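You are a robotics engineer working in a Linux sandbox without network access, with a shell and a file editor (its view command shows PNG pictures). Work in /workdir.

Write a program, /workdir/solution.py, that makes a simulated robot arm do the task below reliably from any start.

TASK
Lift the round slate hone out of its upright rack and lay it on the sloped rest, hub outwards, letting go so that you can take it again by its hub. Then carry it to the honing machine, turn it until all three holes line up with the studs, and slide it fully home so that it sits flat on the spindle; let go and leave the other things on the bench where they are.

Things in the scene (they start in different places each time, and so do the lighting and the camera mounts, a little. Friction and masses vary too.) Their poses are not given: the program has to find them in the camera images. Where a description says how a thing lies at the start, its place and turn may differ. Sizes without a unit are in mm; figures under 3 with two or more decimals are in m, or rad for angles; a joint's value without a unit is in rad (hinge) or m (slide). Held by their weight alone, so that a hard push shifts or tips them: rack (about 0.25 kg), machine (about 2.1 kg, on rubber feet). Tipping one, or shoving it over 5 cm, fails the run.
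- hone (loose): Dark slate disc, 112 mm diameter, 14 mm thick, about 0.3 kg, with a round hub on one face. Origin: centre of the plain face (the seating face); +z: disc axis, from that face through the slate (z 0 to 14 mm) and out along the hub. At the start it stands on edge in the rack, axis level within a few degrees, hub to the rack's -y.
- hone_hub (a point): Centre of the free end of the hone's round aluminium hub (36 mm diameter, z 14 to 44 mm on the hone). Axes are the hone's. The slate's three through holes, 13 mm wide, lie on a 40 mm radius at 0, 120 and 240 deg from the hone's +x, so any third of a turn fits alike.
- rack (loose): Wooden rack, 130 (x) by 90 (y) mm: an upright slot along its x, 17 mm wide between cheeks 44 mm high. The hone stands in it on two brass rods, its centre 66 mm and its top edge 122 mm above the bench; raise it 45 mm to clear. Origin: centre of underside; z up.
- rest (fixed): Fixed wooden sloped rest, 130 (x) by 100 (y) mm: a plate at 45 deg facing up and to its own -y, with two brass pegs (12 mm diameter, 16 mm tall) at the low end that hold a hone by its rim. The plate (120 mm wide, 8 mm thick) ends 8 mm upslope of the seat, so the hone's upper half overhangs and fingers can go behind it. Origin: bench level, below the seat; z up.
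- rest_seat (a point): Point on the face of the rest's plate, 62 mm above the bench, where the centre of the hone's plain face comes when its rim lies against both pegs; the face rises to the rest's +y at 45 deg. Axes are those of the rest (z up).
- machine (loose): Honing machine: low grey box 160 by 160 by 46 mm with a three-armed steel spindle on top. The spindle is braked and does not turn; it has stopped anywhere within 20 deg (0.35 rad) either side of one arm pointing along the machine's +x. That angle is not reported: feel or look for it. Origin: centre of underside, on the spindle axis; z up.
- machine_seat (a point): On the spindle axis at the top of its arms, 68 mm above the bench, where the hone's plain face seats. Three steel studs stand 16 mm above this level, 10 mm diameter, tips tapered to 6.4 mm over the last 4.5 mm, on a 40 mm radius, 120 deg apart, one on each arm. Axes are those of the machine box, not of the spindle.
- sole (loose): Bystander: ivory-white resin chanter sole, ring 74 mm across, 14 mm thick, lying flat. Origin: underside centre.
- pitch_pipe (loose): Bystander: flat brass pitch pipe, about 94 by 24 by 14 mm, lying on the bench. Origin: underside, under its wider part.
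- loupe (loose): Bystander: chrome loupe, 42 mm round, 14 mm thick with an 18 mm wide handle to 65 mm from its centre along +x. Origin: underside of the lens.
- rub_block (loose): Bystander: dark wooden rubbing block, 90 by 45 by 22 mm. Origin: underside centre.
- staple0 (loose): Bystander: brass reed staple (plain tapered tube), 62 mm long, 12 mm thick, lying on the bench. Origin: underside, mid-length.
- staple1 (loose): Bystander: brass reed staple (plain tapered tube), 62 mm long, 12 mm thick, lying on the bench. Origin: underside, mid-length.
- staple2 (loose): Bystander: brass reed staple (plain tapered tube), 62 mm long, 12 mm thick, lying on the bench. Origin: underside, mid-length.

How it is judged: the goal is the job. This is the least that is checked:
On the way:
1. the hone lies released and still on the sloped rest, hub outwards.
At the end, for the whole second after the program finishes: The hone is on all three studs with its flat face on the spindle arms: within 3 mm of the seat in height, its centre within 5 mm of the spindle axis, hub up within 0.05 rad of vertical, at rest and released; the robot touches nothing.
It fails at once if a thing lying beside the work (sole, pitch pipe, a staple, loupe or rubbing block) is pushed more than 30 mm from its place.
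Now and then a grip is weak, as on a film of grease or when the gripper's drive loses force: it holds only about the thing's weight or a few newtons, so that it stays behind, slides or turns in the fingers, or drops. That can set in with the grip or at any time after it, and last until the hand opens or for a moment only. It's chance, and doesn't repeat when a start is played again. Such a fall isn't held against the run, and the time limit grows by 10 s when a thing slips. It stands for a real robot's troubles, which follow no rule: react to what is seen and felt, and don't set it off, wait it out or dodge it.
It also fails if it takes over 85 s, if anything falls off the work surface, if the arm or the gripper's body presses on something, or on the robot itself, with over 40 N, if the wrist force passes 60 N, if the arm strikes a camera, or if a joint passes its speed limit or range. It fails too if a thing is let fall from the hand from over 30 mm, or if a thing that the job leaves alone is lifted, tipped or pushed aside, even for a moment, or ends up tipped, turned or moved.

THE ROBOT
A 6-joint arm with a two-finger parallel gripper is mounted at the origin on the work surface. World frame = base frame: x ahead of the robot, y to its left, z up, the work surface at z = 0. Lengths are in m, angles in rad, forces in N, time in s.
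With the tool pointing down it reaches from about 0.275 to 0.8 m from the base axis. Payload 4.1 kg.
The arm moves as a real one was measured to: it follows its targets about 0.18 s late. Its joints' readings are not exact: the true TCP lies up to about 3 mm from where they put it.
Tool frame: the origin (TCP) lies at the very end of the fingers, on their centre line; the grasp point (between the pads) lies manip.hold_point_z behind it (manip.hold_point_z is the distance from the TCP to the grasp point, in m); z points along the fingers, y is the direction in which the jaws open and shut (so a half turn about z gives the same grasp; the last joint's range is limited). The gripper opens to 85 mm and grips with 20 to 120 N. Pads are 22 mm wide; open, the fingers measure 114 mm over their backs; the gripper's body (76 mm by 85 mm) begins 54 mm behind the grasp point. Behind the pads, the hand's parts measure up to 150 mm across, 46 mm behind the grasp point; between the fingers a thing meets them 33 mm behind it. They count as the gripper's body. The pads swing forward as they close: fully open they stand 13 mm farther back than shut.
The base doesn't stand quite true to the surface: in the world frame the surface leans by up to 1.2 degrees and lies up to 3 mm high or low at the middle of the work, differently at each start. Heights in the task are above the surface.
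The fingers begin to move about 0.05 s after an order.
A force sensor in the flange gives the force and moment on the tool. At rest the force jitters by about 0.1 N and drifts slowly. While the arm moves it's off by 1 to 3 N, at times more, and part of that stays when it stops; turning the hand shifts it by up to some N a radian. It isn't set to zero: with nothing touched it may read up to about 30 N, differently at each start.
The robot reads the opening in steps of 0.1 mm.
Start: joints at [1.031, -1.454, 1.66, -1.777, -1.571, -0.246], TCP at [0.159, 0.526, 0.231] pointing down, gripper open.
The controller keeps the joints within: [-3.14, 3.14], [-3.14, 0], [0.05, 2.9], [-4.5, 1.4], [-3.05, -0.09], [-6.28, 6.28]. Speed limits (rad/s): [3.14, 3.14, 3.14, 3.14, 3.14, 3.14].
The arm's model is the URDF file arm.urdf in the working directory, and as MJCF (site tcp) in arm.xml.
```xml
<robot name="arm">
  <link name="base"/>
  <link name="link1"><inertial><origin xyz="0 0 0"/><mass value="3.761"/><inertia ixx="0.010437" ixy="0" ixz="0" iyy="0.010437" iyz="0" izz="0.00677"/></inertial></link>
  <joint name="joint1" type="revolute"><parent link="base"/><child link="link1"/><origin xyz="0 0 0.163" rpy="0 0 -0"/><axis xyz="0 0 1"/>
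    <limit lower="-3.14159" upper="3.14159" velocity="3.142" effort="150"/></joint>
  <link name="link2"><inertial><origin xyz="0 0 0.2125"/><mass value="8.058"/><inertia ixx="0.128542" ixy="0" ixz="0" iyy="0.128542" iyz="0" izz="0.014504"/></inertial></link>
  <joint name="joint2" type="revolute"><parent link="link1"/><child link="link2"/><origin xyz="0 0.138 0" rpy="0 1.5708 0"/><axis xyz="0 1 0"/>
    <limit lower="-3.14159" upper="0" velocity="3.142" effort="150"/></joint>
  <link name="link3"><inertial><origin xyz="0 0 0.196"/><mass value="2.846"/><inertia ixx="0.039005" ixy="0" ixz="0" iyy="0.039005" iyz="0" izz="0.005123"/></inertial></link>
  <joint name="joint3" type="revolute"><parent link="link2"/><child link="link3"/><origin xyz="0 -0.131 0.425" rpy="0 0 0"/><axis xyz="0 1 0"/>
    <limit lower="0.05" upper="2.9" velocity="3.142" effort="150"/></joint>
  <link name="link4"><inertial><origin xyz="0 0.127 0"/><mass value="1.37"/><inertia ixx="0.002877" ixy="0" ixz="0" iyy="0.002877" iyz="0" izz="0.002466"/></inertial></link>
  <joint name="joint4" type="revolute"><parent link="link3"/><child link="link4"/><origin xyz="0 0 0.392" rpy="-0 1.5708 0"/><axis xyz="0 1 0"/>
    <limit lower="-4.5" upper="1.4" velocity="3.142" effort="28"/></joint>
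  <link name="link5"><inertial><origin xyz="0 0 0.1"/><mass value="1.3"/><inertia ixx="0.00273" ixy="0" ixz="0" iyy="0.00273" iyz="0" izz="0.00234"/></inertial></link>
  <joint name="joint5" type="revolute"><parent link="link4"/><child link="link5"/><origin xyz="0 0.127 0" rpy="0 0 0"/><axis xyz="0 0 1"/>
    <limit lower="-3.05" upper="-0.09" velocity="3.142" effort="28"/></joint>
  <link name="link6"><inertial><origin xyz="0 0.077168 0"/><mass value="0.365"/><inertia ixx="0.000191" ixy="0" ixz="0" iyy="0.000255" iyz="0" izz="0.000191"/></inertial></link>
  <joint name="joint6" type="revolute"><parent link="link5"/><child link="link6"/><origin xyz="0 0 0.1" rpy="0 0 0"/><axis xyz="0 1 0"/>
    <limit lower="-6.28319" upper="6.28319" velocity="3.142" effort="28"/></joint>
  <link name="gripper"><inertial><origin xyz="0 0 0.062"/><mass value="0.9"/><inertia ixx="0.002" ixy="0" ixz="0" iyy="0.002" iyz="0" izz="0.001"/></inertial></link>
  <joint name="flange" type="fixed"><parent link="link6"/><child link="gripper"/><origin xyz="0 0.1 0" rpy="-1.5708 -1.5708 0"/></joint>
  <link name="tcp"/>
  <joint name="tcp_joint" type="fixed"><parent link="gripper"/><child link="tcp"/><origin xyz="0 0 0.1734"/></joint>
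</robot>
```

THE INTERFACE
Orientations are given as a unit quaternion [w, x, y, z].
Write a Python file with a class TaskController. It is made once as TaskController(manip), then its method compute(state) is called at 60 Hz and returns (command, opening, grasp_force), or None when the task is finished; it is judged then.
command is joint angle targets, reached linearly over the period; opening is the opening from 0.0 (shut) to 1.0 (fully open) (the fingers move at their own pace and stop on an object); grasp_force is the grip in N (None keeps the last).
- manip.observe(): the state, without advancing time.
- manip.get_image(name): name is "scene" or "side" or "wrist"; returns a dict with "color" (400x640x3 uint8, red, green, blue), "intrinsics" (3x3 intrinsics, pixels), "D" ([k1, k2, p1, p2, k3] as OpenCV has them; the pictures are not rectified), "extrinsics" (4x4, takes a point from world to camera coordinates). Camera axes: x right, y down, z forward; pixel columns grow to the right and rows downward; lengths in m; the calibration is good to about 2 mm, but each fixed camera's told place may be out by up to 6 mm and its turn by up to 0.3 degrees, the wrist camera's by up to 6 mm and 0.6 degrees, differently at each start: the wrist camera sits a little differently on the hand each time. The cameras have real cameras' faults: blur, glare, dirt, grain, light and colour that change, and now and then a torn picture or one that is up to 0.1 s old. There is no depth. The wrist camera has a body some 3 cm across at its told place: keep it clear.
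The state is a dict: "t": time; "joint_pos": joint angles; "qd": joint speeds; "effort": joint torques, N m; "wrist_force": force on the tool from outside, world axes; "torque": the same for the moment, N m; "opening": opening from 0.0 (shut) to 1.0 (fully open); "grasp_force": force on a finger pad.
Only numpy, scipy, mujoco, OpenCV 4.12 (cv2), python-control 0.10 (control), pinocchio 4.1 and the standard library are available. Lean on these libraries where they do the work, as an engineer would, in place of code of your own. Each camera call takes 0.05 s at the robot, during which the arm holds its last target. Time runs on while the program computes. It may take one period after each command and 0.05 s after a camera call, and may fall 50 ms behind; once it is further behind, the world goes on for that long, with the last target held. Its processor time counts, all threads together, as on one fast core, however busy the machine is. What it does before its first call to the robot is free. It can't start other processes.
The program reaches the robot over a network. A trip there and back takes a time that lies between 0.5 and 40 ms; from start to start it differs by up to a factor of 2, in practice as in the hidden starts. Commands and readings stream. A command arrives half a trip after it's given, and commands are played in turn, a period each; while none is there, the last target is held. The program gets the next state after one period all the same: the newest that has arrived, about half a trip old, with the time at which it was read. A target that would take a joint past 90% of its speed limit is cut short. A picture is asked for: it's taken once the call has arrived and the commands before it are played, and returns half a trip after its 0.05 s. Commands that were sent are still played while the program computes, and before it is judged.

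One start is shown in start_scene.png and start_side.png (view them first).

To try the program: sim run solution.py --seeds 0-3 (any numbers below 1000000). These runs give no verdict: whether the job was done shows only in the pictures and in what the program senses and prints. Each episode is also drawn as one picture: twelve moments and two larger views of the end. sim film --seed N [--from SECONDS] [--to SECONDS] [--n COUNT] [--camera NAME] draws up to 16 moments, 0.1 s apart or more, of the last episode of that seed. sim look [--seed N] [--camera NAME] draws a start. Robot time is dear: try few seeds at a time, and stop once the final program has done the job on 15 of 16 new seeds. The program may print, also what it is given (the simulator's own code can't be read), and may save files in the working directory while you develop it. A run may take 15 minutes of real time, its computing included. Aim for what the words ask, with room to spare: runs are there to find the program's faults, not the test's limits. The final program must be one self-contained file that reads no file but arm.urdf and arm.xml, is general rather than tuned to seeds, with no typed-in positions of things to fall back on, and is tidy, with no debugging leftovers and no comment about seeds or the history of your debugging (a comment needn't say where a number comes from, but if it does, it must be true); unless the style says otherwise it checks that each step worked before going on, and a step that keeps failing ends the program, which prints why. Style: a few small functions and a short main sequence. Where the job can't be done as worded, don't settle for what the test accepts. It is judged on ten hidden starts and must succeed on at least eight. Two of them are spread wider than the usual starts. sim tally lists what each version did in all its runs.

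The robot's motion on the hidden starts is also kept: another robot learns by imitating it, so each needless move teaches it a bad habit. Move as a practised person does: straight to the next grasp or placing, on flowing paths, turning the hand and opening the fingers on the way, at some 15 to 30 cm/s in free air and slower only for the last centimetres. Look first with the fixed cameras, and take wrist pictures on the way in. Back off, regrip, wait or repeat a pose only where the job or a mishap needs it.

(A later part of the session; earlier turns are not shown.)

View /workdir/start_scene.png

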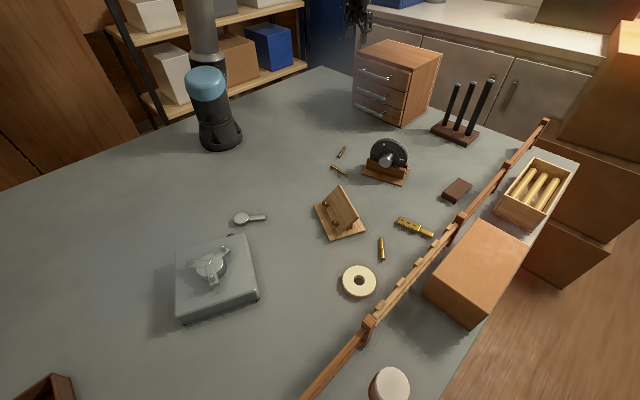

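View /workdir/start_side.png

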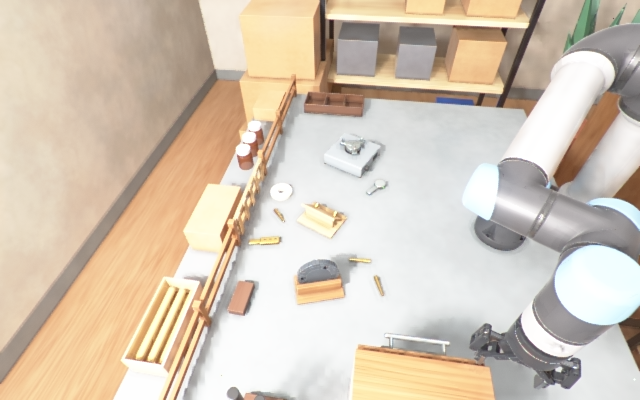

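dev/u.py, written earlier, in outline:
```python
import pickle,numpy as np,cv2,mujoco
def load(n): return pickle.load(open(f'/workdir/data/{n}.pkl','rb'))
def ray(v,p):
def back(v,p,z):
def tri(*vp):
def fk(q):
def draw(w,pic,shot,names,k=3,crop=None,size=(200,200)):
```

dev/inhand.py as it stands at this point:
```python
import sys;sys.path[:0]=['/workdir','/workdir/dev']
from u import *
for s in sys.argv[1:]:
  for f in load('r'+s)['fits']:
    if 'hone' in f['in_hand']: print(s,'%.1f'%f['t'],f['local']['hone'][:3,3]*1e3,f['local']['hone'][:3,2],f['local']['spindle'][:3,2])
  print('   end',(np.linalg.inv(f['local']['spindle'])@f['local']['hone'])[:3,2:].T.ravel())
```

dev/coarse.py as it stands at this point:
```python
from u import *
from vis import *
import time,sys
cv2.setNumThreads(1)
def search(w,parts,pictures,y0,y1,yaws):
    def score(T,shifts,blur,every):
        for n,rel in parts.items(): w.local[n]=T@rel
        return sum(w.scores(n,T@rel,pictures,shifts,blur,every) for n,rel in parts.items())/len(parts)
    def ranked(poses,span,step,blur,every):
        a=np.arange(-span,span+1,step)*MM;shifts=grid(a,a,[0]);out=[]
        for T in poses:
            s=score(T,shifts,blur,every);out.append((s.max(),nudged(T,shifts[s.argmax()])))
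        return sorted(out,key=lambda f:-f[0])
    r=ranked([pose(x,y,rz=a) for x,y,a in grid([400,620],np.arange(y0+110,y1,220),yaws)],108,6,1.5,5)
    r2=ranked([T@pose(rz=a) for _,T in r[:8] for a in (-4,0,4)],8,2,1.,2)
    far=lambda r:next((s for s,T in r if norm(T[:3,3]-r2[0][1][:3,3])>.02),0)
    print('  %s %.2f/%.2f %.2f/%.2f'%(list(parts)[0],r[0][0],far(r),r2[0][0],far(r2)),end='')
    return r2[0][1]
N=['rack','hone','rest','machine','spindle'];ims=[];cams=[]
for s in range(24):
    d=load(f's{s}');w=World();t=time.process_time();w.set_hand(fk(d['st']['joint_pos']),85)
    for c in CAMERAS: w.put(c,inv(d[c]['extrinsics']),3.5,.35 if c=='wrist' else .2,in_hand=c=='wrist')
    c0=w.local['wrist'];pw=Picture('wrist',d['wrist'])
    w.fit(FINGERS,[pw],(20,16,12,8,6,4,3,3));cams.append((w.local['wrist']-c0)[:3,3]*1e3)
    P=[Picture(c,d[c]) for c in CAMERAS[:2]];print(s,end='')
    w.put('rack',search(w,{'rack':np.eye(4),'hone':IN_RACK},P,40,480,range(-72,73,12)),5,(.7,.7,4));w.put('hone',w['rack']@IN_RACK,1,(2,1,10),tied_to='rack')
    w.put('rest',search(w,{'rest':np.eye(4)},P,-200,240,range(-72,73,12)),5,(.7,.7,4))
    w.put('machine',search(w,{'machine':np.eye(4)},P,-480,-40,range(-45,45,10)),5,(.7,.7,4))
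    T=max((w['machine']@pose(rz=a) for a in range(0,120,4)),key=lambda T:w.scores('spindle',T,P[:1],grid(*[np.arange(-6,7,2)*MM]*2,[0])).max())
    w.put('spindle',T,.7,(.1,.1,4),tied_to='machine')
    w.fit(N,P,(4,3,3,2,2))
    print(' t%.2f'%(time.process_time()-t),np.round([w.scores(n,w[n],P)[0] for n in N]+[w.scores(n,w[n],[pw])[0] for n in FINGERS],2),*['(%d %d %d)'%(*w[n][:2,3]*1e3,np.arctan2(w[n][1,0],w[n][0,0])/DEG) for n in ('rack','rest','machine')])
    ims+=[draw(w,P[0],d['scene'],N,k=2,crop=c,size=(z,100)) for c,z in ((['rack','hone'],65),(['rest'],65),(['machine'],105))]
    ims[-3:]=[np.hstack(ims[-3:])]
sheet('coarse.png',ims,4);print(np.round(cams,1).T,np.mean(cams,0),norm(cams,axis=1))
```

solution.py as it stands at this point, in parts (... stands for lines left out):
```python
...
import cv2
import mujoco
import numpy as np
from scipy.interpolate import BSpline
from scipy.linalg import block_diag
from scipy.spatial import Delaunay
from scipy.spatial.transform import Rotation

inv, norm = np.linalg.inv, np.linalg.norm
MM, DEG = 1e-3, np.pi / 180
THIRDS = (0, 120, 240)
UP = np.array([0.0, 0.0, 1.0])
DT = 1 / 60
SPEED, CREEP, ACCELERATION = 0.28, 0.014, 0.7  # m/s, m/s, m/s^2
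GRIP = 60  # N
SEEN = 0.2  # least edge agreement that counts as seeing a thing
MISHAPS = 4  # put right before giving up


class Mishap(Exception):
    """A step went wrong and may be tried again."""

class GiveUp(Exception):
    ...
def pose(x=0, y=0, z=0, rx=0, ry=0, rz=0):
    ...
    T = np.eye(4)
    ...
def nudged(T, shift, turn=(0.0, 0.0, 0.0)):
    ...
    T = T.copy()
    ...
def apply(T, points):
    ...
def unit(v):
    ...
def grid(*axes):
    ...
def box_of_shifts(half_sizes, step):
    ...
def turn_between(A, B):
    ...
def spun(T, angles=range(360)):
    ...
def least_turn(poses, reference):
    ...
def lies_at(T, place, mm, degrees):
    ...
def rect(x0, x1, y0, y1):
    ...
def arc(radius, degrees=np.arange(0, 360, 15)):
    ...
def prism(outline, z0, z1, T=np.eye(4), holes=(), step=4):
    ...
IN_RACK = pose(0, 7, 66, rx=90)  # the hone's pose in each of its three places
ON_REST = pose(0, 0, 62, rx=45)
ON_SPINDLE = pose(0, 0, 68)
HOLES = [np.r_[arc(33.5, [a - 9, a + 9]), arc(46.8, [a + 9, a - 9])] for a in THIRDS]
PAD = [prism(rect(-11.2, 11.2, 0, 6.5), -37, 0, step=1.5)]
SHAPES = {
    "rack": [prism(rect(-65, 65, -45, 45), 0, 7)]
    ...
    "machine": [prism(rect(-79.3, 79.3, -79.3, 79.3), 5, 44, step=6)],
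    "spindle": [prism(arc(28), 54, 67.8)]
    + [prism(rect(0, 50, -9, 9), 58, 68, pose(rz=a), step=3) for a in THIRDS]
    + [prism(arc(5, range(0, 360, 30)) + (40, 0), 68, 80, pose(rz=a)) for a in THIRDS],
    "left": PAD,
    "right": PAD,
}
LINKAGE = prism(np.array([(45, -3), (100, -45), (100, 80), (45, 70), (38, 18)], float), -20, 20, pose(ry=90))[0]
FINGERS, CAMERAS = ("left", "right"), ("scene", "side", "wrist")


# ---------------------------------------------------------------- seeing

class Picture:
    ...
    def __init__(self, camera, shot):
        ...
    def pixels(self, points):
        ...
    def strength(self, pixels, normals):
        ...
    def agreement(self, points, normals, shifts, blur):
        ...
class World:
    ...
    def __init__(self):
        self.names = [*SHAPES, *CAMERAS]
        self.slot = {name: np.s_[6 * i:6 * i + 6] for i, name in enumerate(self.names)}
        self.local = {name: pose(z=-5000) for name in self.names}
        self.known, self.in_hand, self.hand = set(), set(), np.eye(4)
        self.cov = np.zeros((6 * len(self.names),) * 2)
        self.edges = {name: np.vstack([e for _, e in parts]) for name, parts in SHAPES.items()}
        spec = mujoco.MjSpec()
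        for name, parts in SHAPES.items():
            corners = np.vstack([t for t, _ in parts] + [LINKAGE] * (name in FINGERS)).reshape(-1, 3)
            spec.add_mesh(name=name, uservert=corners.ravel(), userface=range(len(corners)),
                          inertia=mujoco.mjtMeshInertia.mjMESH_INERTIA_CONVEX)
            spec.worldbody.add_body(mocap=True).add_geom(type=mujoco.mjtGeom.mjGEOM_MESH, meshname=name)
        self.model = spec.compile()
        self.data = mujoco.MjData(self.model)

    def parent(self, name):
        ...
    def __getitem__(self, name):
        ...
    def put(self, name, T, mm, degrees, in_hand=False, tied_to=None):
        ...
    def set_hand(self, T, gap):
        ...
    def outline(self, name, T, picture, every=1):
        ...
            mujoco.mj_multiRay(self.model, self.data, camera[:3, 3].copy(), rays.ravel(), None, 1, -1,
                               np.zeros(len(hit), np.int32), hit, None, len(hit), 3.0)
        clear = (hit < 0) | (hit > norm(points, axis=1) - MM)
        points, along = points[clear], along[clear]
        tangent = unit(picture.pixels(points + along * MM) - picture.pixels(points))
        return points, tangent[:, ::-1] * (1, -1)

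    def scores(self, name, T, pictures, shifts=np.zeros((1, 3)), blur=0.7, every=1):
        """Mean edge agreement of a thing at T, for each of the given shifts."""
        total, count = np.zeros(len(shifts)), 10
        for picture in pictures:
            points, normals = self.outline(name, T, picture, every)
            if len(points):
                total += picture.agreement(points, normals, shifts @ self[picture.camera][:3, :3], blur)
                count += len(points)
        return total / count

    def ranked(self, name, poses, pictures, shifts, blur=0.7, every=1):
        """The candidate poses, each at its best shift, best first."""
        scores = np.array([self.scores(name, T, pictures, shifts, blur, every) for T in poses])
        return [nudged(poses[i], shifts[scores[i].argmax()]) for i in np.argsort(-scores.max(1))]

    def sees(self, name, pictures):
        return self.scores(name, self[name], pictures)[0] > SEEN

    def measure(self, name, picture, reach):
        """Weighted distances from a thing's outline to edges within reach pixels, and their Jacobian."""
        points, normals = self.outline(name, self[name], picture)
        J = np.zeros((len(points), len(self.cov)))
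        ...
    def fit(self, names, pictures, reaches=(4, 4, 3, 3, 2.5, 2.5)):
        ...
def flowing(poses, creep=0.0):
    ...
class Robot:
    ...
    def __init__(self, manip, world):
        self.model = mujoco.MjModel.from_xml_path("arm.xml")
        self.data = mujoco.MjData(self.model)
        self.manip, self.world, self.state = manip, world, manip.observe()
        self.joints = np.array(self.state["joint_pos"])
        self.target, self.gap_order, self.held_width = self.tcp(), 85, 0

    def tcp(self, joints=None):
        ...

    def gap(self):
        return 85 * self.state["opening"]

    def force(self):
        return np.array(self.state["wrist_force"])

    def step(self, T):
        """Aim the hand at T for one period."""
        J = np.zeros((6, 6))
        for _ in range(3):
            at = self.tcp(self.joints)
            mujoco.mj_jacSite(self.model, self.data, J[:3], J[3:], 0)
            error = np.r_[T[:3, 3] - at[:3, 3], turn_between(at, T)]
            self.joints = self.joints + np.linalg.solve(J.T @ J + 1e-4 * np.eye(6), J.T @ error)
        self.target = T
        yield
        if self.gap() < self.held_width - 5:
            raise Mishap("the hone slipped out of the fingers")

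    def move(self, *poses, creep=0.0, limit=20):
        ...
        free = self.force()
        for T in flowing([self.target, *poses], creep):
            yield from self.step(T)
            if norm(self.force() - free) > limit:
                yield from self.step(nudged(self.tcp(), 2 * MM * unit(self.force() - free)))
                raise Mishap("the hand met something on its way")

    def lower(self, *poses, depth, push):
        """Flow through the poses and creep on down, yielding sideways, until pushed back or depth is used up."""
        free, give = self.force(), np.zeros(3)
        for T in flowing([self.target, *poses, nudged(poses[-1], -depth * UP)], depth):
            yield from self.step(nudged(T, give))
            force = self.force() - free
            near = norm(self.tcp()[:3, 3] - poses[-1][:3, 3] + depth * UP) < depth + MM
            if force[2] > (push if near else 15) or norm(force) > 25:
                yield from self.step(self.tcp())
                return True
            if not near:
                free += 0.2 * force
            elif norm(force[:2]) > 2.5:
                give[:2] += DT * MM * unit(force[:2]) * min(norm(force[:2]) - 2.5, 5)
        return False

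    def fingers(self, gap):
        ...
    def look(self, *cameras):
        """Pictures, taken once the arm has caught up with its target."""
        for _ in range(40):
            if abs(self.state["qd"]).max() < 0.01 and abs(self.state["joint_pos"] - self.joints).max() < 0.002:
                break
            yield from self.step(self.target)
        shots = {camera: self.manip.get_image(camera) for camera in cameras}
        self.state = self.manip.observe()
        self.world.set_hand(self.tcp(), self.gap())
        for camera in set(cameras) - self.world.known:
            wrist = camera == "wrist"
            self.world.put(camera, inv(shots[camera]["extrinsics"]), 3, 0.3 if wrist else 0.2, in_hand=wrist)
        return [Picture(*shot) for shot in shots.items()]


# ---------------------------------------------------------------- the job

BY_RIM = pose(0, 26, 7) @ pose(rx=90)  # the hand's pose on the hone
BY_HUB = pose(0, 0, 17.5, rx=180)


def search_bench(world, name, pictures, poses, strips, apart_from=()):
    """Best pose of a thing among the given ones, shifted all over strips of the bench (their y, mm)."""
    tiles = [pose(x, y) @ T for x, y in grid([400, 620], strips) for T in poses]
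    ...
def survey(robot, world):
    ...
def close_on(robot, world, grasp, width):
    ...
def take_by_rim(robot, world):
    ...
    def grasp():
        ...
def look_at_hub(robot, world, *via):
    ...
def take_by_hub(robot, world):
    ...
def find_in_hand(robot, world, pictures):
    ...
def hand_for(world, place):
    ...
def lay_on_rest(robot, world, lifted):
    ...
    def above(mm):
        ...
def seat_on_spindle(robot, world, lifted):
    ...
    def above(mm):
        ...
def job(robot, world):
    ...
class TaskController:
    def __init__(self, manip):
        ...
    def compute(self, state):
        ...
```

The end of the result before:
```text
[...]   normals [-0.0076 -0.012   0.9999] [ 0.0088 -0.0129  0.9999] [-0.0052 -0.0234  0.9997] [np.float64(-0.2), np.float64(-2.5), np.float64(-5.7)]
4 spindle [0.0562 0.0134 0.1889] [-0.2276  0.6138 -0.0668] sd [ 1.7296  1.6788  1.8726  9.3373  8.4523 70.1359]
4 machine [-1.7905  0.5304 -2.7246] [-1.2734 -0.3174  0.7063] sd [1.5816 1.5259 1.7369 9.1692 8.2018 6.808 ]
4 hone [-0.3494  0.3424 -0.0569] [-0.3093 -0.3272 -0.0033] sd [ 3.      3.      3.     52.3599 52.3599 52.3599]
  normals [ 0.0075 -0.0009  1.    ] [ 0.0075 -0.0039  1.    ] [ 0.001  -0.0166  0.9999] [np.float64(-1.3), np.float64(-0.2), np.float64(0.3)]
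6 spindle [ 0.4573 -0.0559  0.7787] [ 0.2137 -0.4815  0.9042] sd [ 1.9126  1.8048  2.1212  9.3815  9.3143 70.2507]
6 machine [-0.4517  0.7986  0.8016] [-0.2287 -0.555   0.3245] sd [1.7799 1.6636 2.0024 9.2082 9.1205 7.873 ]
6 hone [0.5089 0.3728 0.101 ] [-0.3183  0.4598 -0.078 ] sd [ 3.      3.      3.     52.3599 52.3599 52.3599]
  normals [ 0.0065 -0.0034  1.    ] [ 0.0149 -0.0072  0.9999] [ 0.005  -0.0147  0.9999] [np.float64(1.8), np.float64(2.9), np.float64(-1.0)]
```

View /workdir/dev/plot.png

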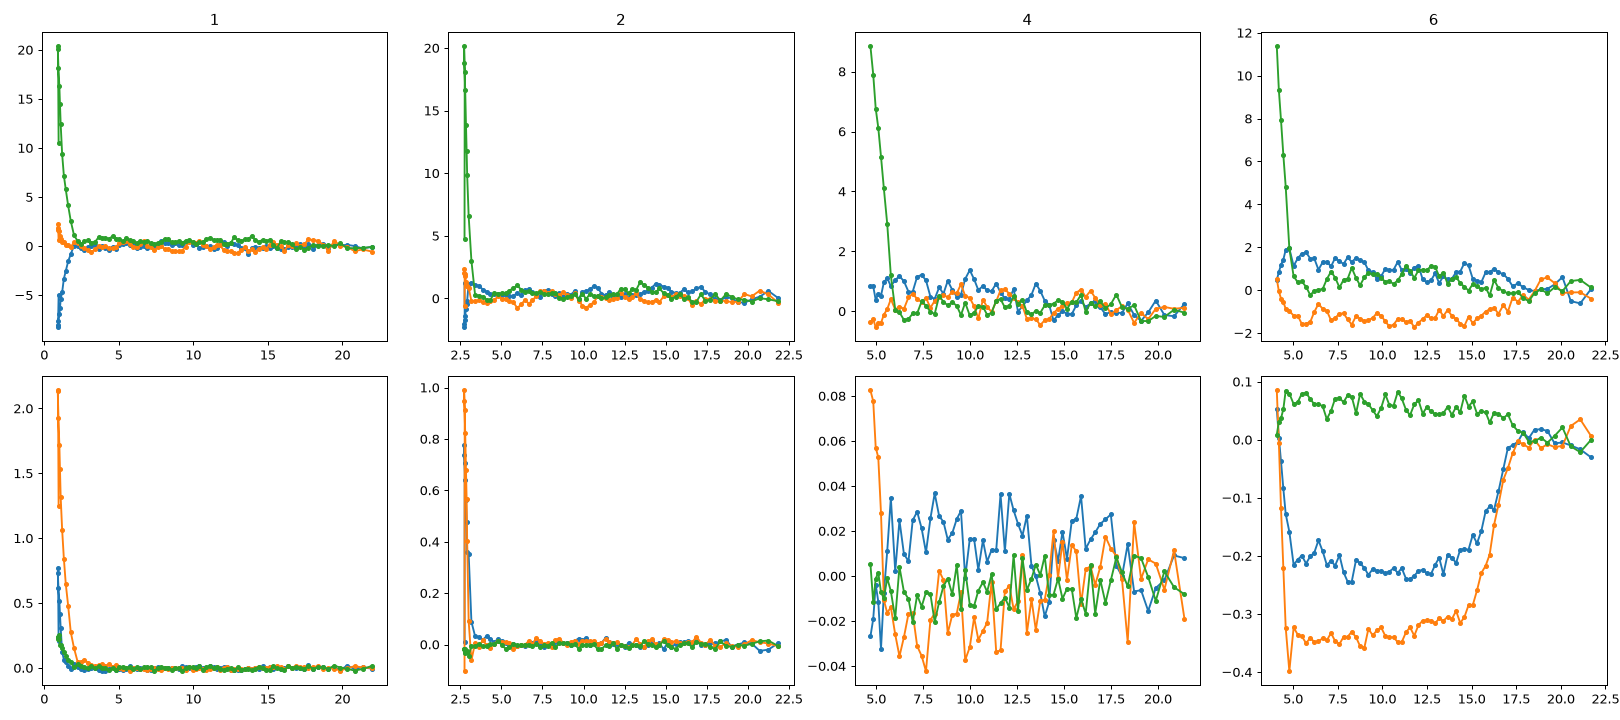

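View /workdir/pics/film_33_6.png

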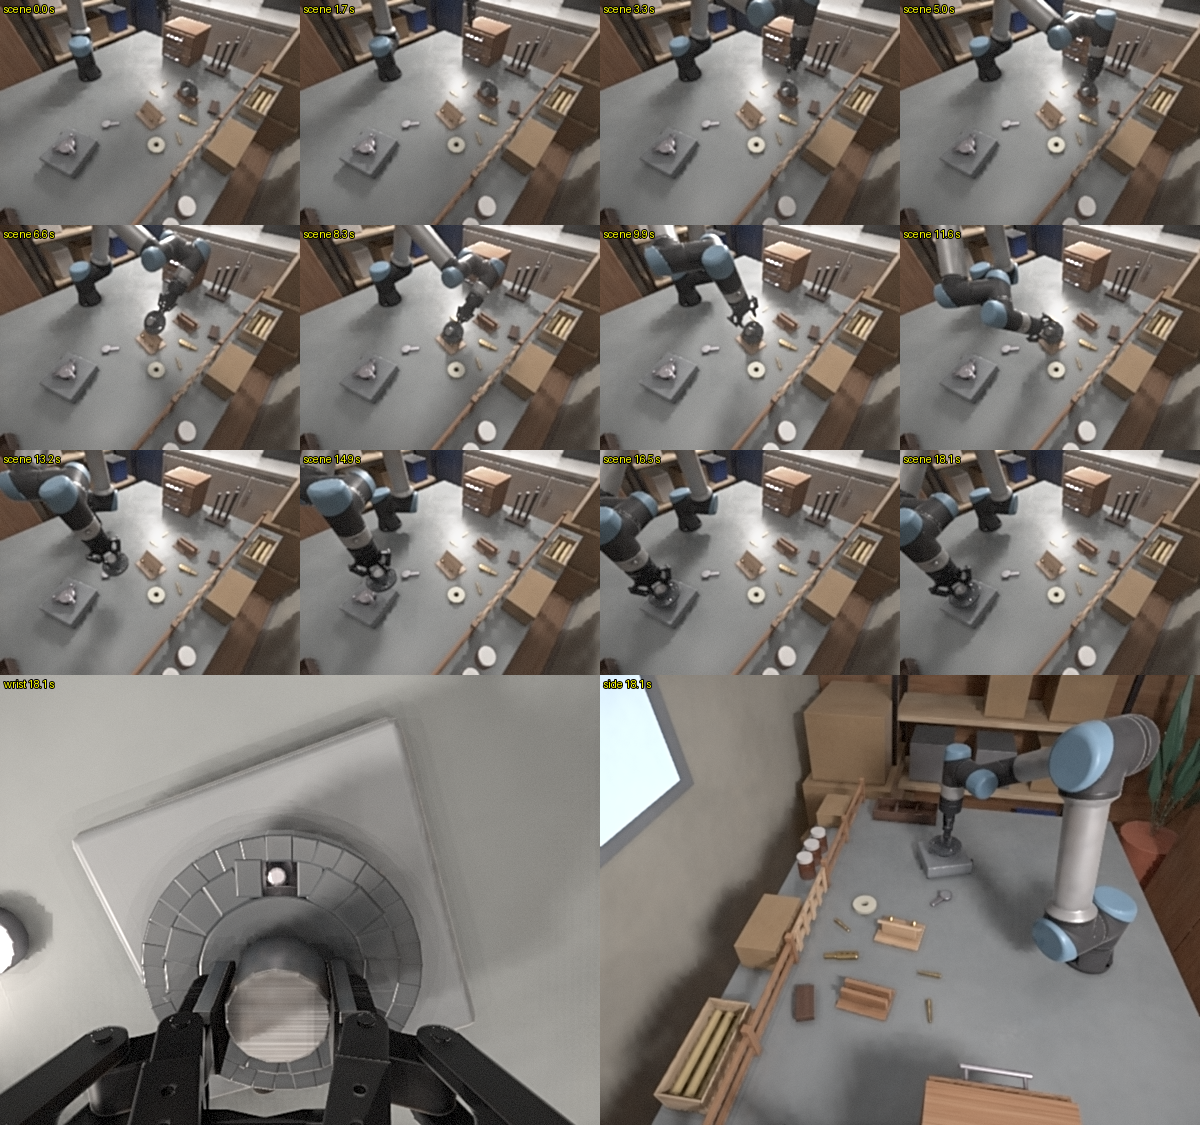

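```bash
cd /workdir; python - <<'E'
t=open('solution.py').read()
def rep(a,b):
    global t
    assert a in t,a
    t=t.replace(a,b)
def span(a,b,new):
    global t
    i=t.index(a);j=t.index(b,i);t=t[:i]+new+t[j:]
span('IN_RACK = ','    "rest": [','''def hone_shape(T):
    holes = [np.r_[arc(33.5, [a - 9, a + 9]), arc(46.8, [a + 9, a - 9])] for a in THIRDS]
    return [prism(arc(56, range(0, 360, 5)), 0, 14, T, holes, step=2.5), prism(arc(18), 14, 44, T)]


IN_RACK, ON_REST, ON_SPINDLE = pose(0, 7, 66, rx=90), pose(z=62, rx=45), pose(z=68)  # the hone's places
BY_RIM, BY_HUB = pose(0, 26, 7, rx=90), pose(z=17.5, rx=180)  # the hand's poses on the hone
RIM, HUB = 14, 36  # widths gripped
RACK = [prism(rect(-65, 65, -45, 45), 0, 7)] + [prism(rect(-60, 60, y, y + 10), 7, 44) for y in (-18.5, 8.5)]
PAD = [prism(rect(-11.2, 11.2, 0, 6.5), -37, 0, step=1.5)]
SHAPES = {
    "rack": RACK,
    "hone": hone_shape(np.eye(4)),
    "full rack": RACK + hone_shape(IN_RACK),
''')
rep('LINKAGE = prism(np.array([(45, -3), (100, -45), (100, 80), (45, 70), (38, 18)], float), -20, 20, pose(ry=90))[0]',
    '# A generous block behind each pad: it hides things, but is not fitted.\nLINKAGE, _ = prism(np.array([(45, -3), (100, -45), (100, 80), (45, 70), (38, 18)]), -20, 20, pose(ry=90))')
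rep('[*SHAPES, *CAMERAS]','[*SHAPES, *CAMERAS, "bench"]')
rep('shifts=np.zeros((1, 3)), blur=0.7, every=1','shifts=np.zeros((1, 3)), every=1')
rep('pictures, shifts, blur=0.7, every=1','pictures, shifts, every=1')
rep('self.scores(name, T, pictures, shifts, blur, every)','self.scores(name, T, pictures, shifts, every)')
rep('''                total += picture.agreement''','''                spacing = np.ptp(shifts[:2], axis=0).max() * picture.K[0, 0] / points[:, 2].mean()
                blur = max(0.7, round(spacing) / 2)
                total += picture.agreement''')
rep('''    def sees(self, name, pictures):
        return self.scores(name, self[name], pictures)[0] > SEEN''','''    def sees(self, name, pictures, least=SEEN):
        return self.scores(name, self[name], pictures)[0] > least''')
rep('SEEN = 0.2  # least edge agreement that counts as seeing a thing','SEEN, SURE = 0.2, 0.35  # edge agreement asked of a thing where it is expected, and of one that was lost')
span('    def move(','    def lower(','''    def move(self, *poses, creep=0.0):
        """Flow through the poses; a sudden push, or a grip that weakens at lift-off, is a mishap."""
        free = self.force()
        for T in flowing([self.target, *poses], creep):
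            yield from self.step(T)
            free += 0.03 * (self.force() - free)
            if norm(self.force() - free) > 25:
                yield from self.step(nudged(self.tcp(), 2 * MM * unit(self.force() - free)))
                raise Mishap("the hand met something on its way")
            if self.weak_at_lift_off():
                raise Mishap("the grip went weak")

''')
rep('''    def step(self, T):''','''    def holds(self):
        return 0 < self.held_width < self.gap() + 5

    def weak_at_lift_off(self):
        weak = self.holds() and self.state["grasp_force"] < 0.6 * GRIP
        return weak and norm((self.tcp() - self.gripped_at)[:3, 3]) < 0.025

    def step(self, T):''')
rep('self.target, self.gap_order, self.held_width = self.tcp(), 85, 0','self.target = self.gripped_at = self.tcp()\n        self.gap_order, self.held_width = 85, 0')
rep('''        self.target = T
        yield
        if self.gap() < self.held_width - 5:''','''        if norm(error) > 5 * MM:
            raise GiveUp("the arm cannot reach far enough")
        self.target = T
        yield
        if self.held_width and not self.holds():''')
span('BY_RIM = pose(0, 26, 7) @','class TaskController','''def inspect(robot, world, cameras, names, search=None):
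    """Look, search if asked, and fit the named things; pictures that do not show them are taken again."""
    for _ in range(3):
        pictures = yield from robot.look(*cameras)
        before = dict(world.local), world.cov.copy()
        if search:
            search(world, pictures)
        world.fit(names, pictures)
        missing = [name for name in names if name not in FINGERS and not world.sees(name, pictures)]
        if not missing:
            return
        world.local, world.cov = before
    raise Mishap(f"the {missing[0]} is not to be seen")


def search_bench(world, name, pictures, poses, strips, apart_from=()):
    """Best of the poses, shifted all over strips of the bench (given by their y in mm)."""
    tiles = [pose(x, y) @ T for x, y in grid([400, 620], strips) for T in poses]
    rough = world.ranked(name, tiles, pictures, box_of_shifts((119, 119, 0), 7), every=5)
    rough = [T for T in rough if all(norm((T - world[n])[:3, 3]) > 0.09 for n in apart_from)]
    near = [nudged(T, 0, UP * a * DEG) for T in rough[:6] for a in (-4, 0, 4)]
    return world.ranked(name, near, pictures, box_of_shifts((8, 8, 0), 2), every=2)[0]


def find_things(world, pictures):
    """Place the things from the fixed cameras, and the wrist camera from the finger pads."""
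    *fixed, wrist = pictures
    world.fit(FINGERS, [wrist])
    world.put("bench", pose(x=550), (0, 0, 2.5), (0.6, 0.6, 0))
    found = []
    for name, shape, strips, yaw in (("rack", "full rack", (150, 370), 66), ("rest", "rest", (-100, 120), 66),
                                     ("machine", "machine", (-380, -160), 42)):
        T = search_bench(world, shape, fixed, spun(np.eye(4), range(-yaw, yaw + 1, 12)), strips, found)
        world.put(name, T, (5, 5, 1.5), (0.2, 0.2, 4), tied_to="bench")
        found.append(name)
    world.put("hone", world["rack"] @ IN_RACK, 1, (2, 1, 30), tied_to="rack")


def find_holes(world, pictures):
    """Turn the hone about its axis until its holes match."""
    world.fit(["hone"], pictures)
    turned = world.ranked("hone", spun(world["hone"], range(0, 120, 3)), pictures, np.zeros((1, 3)))[0]
    world.put("hone", turned, 1, (0.5, 0.5, 3))


def find_in_hand(world, pictures):
    """Follow the held hone if it has slid or swung between the pads."""
    hone, jaws = world["hone"], world.hand[:3, 1]
    slides = box_of_shifts((16, 0, 24), 2) @ world.hand[:3, :3].T
    swings = [nudged(hone, 0, jaws * a * DEG) for a in range(-18, 19, 6)]
    best = world.ranked("hone", swings, pictures, slides, every=2)[0]
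    if not lies_at(best, hone, 4, 4):
        world.put("hone", best, 3, 3, in_hand=True)


def find_studs(world, pictures):
    """Turn the spindle until its arms match, and check on the held hone."""
    find_in_hand(world, pictures)
    turns = spun(world["machine"], range(0, 120, 5))
    turned = world.ranked("spindle", turns, pictures, box_of_shifts((10, 10, 0), 2), every=3)[0]
    turned[:3, 3] = world["machine"][:3, 3]
    world.put("spindle", turned, 1.5, (0.1, 0.1, 4), tied_to="machine")


def find_lost_hone(world, pictures):
    """Look for the hone in its three places, then flat on the bench, then leaning below the hand."""
    def guesses():
        places = [world["rack"] @ IN_RACK, world["rest"] @ ON_REST, world["machine"] @ ON_SPINDLE]
        yield world.ranked("hone", places, pictures, box_of_shifts((6, 6, 6), 2))[:1]
        flat = search_bench(world, "hone", pictures, [np.eye(4)], range(-440, 441, 220))
        x, y = world.hand[:2, 3] / MM
        leaning = [pose(x, y, 48, rx=tilt, rz=turn) for tilt in (0, 15, 30, 45, 65, 90, 115, 142, 180)
                   for turn in range(0, 360, 30 if tilt % 180 else 360)]
        yield [flat, *world.ranked("hone", leaning, pictures, box_of_shifts((126, 126, 45), 9), every=7)[:8]]

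    def fitted(T):
        world.local, world.cov = dict(local), cov.copy()
        for reaches in ((10, 8, 6, 6, 4), (4, 3, 2.5)):
            world.put("hone", T, 10, 12)
            world.fit(["hone"], pictures, reaches)
            T = world["hone"]
        return world.scores("hone", T, pictures)[0], T

    local, cov = dict(world.local), world.cov.copy()
    for poses in guesses():
        score, T = max(map(fitted, poses), key=lambda result: result[0])
        if score > SURE:
            break
    world.local, world.cov = local, cov
    world.put("hone", T, 3, 3)


def in_rack(world):
    return lies_at(world["hone"], world["rack"] @ IN_RACK, 10, 12)


def on_rest(world):
    return "hone" not in world.in_hand and lies_at(world["hone"], world["rest"] @ ON_REST, 7, 6)


def on_spindle(world):
    return "hone" not in world.in_hand and lies_at(world["hone"], world["spindle"] @ ON_SPINDLE, 5, 2.8)


def close_on(robot, world, grasp, grip, width):
    """Slide the fingers onto the hone and close them; from here on it moves with the hand."""
    yield from robot.move(grasp, creep=1.5 * MM)
    yield from robot.fingers(0)
    if abs(robot.gap() - width) > 4:
        raise Mishap(f"the fingers closed to {robot.gap():.0f} mm, not {width} mm")
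    robot.held_width, robot.gripped_at = width, robot.target
    held = least_turn(spun(world.hand @ inv(grip)), world["hone"])
    world.put("hone", held, 1.5, (0.5, 0.5, 4), in_hand=True)


def take_by_rim(robot, world):
    """Come down from above and pinch the slate at its highest point."""
    def grasp():
        return max(spun(world["hone"]), key=lambda T: T[2, 1]) @ BY_RIM

    hover = grasp() @ pose(z=-55)
    way = (hover - robot.target)[:3, 3]
    midway = nudged(robot.target, 0.7 * way, 0.7 * turn_between(robot.target, hover))
    midway[2, 3] = max(robot.target[2, 3], hover[2, 3]) + 0.1 * norm(way[:2])
    robot.gap_order = 40
    yield from robot.move(midway, hover)
    yield from inspect(robot, world, ["wrist"], ["hone", *FINGERS] + ["rack"] * int(in_rack(world)))
    yield from close_on(robot, world, grasp(), BY_RIM, RIM)


def face_hub(robot, world, *via):
    """Bring the open hand in front of the hub and measure the hone, holes included."""
    hover = least_turn(spun(world["hone"] @ pose(z=55) @ BY_HUB), (robot.target, *via)[-1])
    yield from robot.move(*via, hover)
    yield from inspect(robot, world, ["wrist"], ["hone"], find_holes)


def take_by_hub(robot, world):
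    """Grip the hub that the hand faces, a little high so as not to press the hone on the pegs."""
    grasp = least_turn(spun(world["hone"] @ BY_HUB), robot.target)
    yield from close_on(robot, world, nudged(grasp, 2 * MM * (UP - grasp[:3, 2] * grasp[2, 2])), BY_HUB, HUB)


def lift_off(robot):
    """Two poses that start a carry straight upwards."""
    rise = max(0.02, (0.19 if robot.held_width == RIM else 0.16) - robot.target[2, 3])
    return [nudged(robot.target, share * rise * UP) for share in (0.15, 1)]


def lay_on_rest(robot, world):
    """Carry the hone to the rest, let go, and come round to its hub."""
    def above(mm):
        seat = world["rest"] @ pose(z=mm) @ ON_REST
        return least_turn(spun(seat) @ inv(world.local["hone"]), seat @ (BY_RIM if by_rim else BY_HUB))

    by_rim = robot.held_width == RIM
    yield from robot.move(*lift_off(robot), above(95), above(35))
    yield from inspect(robot, world, ["scene", "wrist"], ["hone", "rest"], find_in_hand)
    if not (yield from robot.lower(above(7), depth=17 * MM, push=4)):
        raise Mishap("the rest was not felt")
    if (robot.tcp() - above(0))[2, 3] > 10 * MM:
        raise Mishap("the hone caught on something above the rest")
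    yield from robot.fingers(OPEN)
    seat = world["rest"] @ ON_REST
    world.put("hone", seat, (2, 2, 1), (1.5, 1.5, 30), tied_to="rest")
    clear = nudged(robot.target, 0.06 * seat[:3, 1])
    around = nudged(clear, 0.075 * seat[:3, 2], seat[:3, 0] * 45 * DEG)
    yield from face_hub(robot, world, *([clear, around] if by_rim else []))
    if not on_rest(world):
        raise Mishap("the hone does not lie properly on the rest")


def seat_on_spindle(robot, world):
    """Carry the hone to the machine, line its holes up with the studs, slide it home and let go."""
    def above(mm):
        seats = spun(world["spindle"] @ ON_SPINDLE @ pose(z=mm), THIRDS)
        return least_turn(seats @ inv(world.local["hone"]), robot.target)

    # Just short of the machine, the wrist camera sees the spindle past the hone's rim.
    x, y = (world["machine"] - world["rest"])[:2, 3]
    heading = nudged(pose(rz=np.arctan2(y, x) / DEG), world["machine"][:3, 3])
    views = spun(heading @ pose(-120, 0, 140, rx=180), range(-85, -61))
    yield from robot.move(*lift_off(robot), least_turn(views, robot.target))
    yield from inspect(robot, world, ["wrist"], ["hone", "machine", "spindle"], find_studs)
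    felt = yield from robot.lower(above(55), above(21), depth=27 * MM, push=8)
    height = (robot.tcp() - above(0))[2, 3] / MM
    if not felt or height > 9:
        raise Mishap(f"the hone stopped {height:.0f} mm from its seat")
    yield from robot.fingers(OPEN)
    world.put("hone", world["hone"], 2, 2)
    yield from robot.move(nudged(robot.target, 0.06 * UP))
    yield from inspect(robot, world, ["wrist"], ["hone", "machine"])
    if not on_spindle(world):
        raise Mishap("the hone does not sit flat on the spindle")


def recover(robot, world):
    """Set a weakly held hone back down; unless it is still held, back off and find it again."""
    if robot.weak_at_lift_off():
        robot.held_width = 0
        yield from robot.lower(nudged(robot.gripped_at, 3 * MM * UP), depth=3 * MM, push=8)
    if robot.holds():
        return
    yield from robot.fingers(OPEN)
    world.put("hone", world["hone"], 10, 10)
    back = robot.target @ pose(z=-40)
    yield from robot.move(back, nudged(back, max(0.005, 0.15 - back[2, 3]) * UP))
    yield from inspect(robot, world, CAMERAS, ["hone"], find_lost_hone)
    if world["hone"][2, 2] < -0.9:
        raise GiveUp("the hone has fallen on its hub, where the fingers cannot take it")
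    if world["hone"][2, 2] > HUB_UP:
        yield from face_hub(robot, world, nudged(robot.target, (world["hone"] - robot.target)[:3, 3] * (0.7, 0.7, 0)))


def take(robot, world):
    if not robot.holds():
        yield from (take_by_hub if world["hone"][2, 2] > HUB_UP else take_by_rim)(robot, world)


def job(robot, world):
    yield from inspect(robot, world, CAMERAS, ["rack", "hone", "rest", "machine"], find_things)
    rested = False
    for attempt in range(MISHAPS + 1):
        try:
            if attempt:
                yield from recover(robot, world)
            if not (rested or on_rest(world)):
                yield from take(robot, world)
                yield from lay_on_rest(robot, world)
            rested = True
            if not on_spindle(world):
                yield from take(robot, world)
                yield from seat_on_spindle(robot, world)
            print("Done: the hone sits on the spindle.")
            return
        except Mishap as why:
            print(f"Mishap at {robot.state['t']:.1f} s: {why}.")
    raise GiveUp("too many mishaps")


''')
rep('''    """Place the things from the fixed cameras, and the wrist camera from the finger pads."""
    *fixed, wrist = pictures
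    world.fit(FINGERS, [wrist])
''','''    """Place the rack with its hone, the rest and the machine, all standing on one bench."""
''')
rep('shape, fixed, spun','shape, pictures, spun')
rep('''    yield from inspect(robot, world, CAMERAS, ["rack", "hone", "rest", "machine"], find_things)
''','''    yield from inspect(robot, world, ["scene", "side"], ["rack", "hone", "rest", "machine"], find_things)
    yield from inspect(robot, world, ["wrist"], FINGERS)  # the pads show how the camera sits on the hand
''')
rep('GRIP = 60  # N\n','GRIP, OPEN = 60, 60  # N, mm\nHUB_UP = 0.55  # least upward part of the hone\'s axis for a grip on the hub\n')
rep('abs(self.state["qd"]).max() < 0.01','abs(self.state["qd"]).max() < 0.008')
open('solution.py','w').write(t)
E
sed -i "s/_L.setdefault('key',\"%08x\"%(abs(hash(tuple(shot\['extrinsics'\].ravel())))%2\*\*32))/_L.setdefault('key',\"%08x\"%(abs(hash(tuple(shot['extrinsics'].ravel())))%2**32))/" dev/tail.py
cat > dev/offline.py <<'E'
import sys;sys.path[:0]=['/workdir','/workdir/dev']
from u import *
from solution import *
import time
cv2.setNumThreads(1);N=["rack", "hone", "rest", "machine"]
for s in range(24):
    d=load(f's{s}');w=World();t=time.process_time();w.set_hand(fk(d['st']['joint_pos']),85)
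    for c in CAMERAS: w.put(c,inv(d[c]['extrinsics']),3,.3 if c=='wrist' else .2,in_hand=c=='wrist')
    c0=w.local['wrist'];pw=Picture('wrist',d['wrist']);P=[Picture(c,d[c+'2']) for c in CAMERAS[:2]]
    find_things(w,P);w.fit(N,P);w.fit(FINGERS,[pw])
    print(s,' t%.2f'%(time.process_time()-t),np.round([w.scores(n,w[n],P)[0] for n in N]+[w.scores(n,w[n],[pw])[0] for n in FINGERS],2),*['(%d %d %d)'%(*w[n][:2,3]*1e3,np.arctan2(w[n][1,0],w[n][0,0])/DEG) for n in ('rack','rest','machine')],np.round((w.local['wrist']-c0)[:3,3]*1e3,1))
E
OMP_NUM_THREADS=1 OPENBLAS_NUM_THREADS=1 python dev/offline.py
```

```text
0  t0.81 [0.52 0.36 0.55 0.42 0.54 0.69] (508 172 -25) (558 -1 -11) (567 -391 -22) [ 3.5 -4.3  4.5]
1  t0.60 [0.68 0.56 0.66 0.57 0.64 0.58] (467 387 10) (437 63 27) (647 -269 -3) [2.4 1.9 2.7]
2  t0.61 [0.66 0.53 0.61 0.58 0.58 0.58] (603 234 2) (519 58 -6) (584 -206 8) [ 4.3 -1.8  0.2]
3  t0.60 [0.63 0.5  0.62 0.52 0.67 0.65] (533 177 -19) (615 48 9) (481 -165 31) [-0.  -1.4  3.6]
4  t0.59 [0.57 0.41 0.62 0.49 0.67 0.66] (580 355 -19) (541 19 20) (524 -300 -9) [-0.5 -1.  -2.8]
5  t0.74 [0.55 0.43 0.5  0.38 0.55 0.5 ] (532 410 -2) (495 -18 -9) (617 -200 23) [-4.2 -2.1 -0.2]
6  t0.60 [0.57 0.46 0.59 0.35 0.55 0.67] (585 255 -8) (533 34 -7) (424 -347 18) [ 0.3 -3.5  5.5]
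7  t0.64 [0.61 0.4  0.62 0.48 0.45 0.69] (520 271 -27) (632 -15 13) (561 -260 3) [ 0.7 -0.6  3.2]
8  t0.78 [0.63 0.43 0.64 0.49 0.43 0.69] (545 364 1) (507 -79 -27) (569 -405 -5) [1.9 0.4 2.3]
9  t0.58 [0.63 0.54 0.63 0.49 0.65 0.53] (607 331 0) (418 80 -1) (573 -359 19) [ 0.3 -3.6  2.7]
10  t0.62 [0.62 0.48 0.64 0.41 0.6  0.7 ] (566 311 -2) (421 126 23) (566 -315 30) [ 4.1  1.7 -1. ]
11  t0.61 [0.57 0.32 0.6  0.51 0.68 0.59] (398 350 2) (496 -94 3) (534 -344 19) [ 4.7 -2.3 -0.4]
12  t0.61 [0.53 0.4  0.6  0.6  0.65 0.46] (457 415 20) (571 27 8) (527 -229 -2) [-1.7 -1.1  5.3]
13  t0.83 [0.6  0.46 0.65 0.55 0.66 0.52] (573 344 -21) (545 22 27) (539 -303 -5) [ 0.5 -4.   3.9]
14  t0.80 [0.54 0.39 0.54 0.38 0.61 0.5 ] (457 199 -8) (613 62 -24) (649 -191 1) [ 2.6 -3.1  2. ]
15  t0.69 [0.68 0.55 0.67 0.48 0.59 0.59] (569 266 -3) (494 101 30) (511 -269 26) [-0.9  3.9  5.4]
16  t0.57 [0.67 0.56 0.58 0.51 0.66 0.51] (611 342 5) (428 -35 -18) (500 -312 33) [ 3.2 -0.4  4.5]
17  t0.69 [0.57 0.48 0.59 0.49 0.44 0.68] (651 209 -7) (569 -135 -20) (427 -310 -31) [-2.7 -0.7  4.4]
18  t0.58 [0.58 0.46 0.66 0.55 0.61 0.46] (495 262 -27) (636 95 36) (654 -217 -33) [ 3.3 -2.2  5.2]
19  t0.59 [0.6  0.37 0.61 0.46 0.52 0.59] (535 316 -29) (425 77 -15) (450 -381 7) [1.4 1.8 0.9]
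20  t0.58 [0.65 0.48 0.64 0.49 0.68 0.63] (463 225 2) (568 -27 -16) (446 -211 21) [ 0.3 -1.5  3.4]
21  t0.61 [0.52 0.4  0.56 0.36 0.64 0.66] (610 185 -20) (664 46 13) (561 -200 13) [-1.4 -1.3  2.4]
22  t0.59 [0.67 0.53 0.62 0.5  0.62 0.67] (524 333 32) (499 11 -26) (537 -268 19) [ 2.5 -2.4 -0.4]
23  t0.64 [0.64 0.53 0.6  0.47 0.61 0.7 ] (670 242 -7) (475 35 -8) (457 -311 -8) [ 1.4 -2.4  5.4]
```

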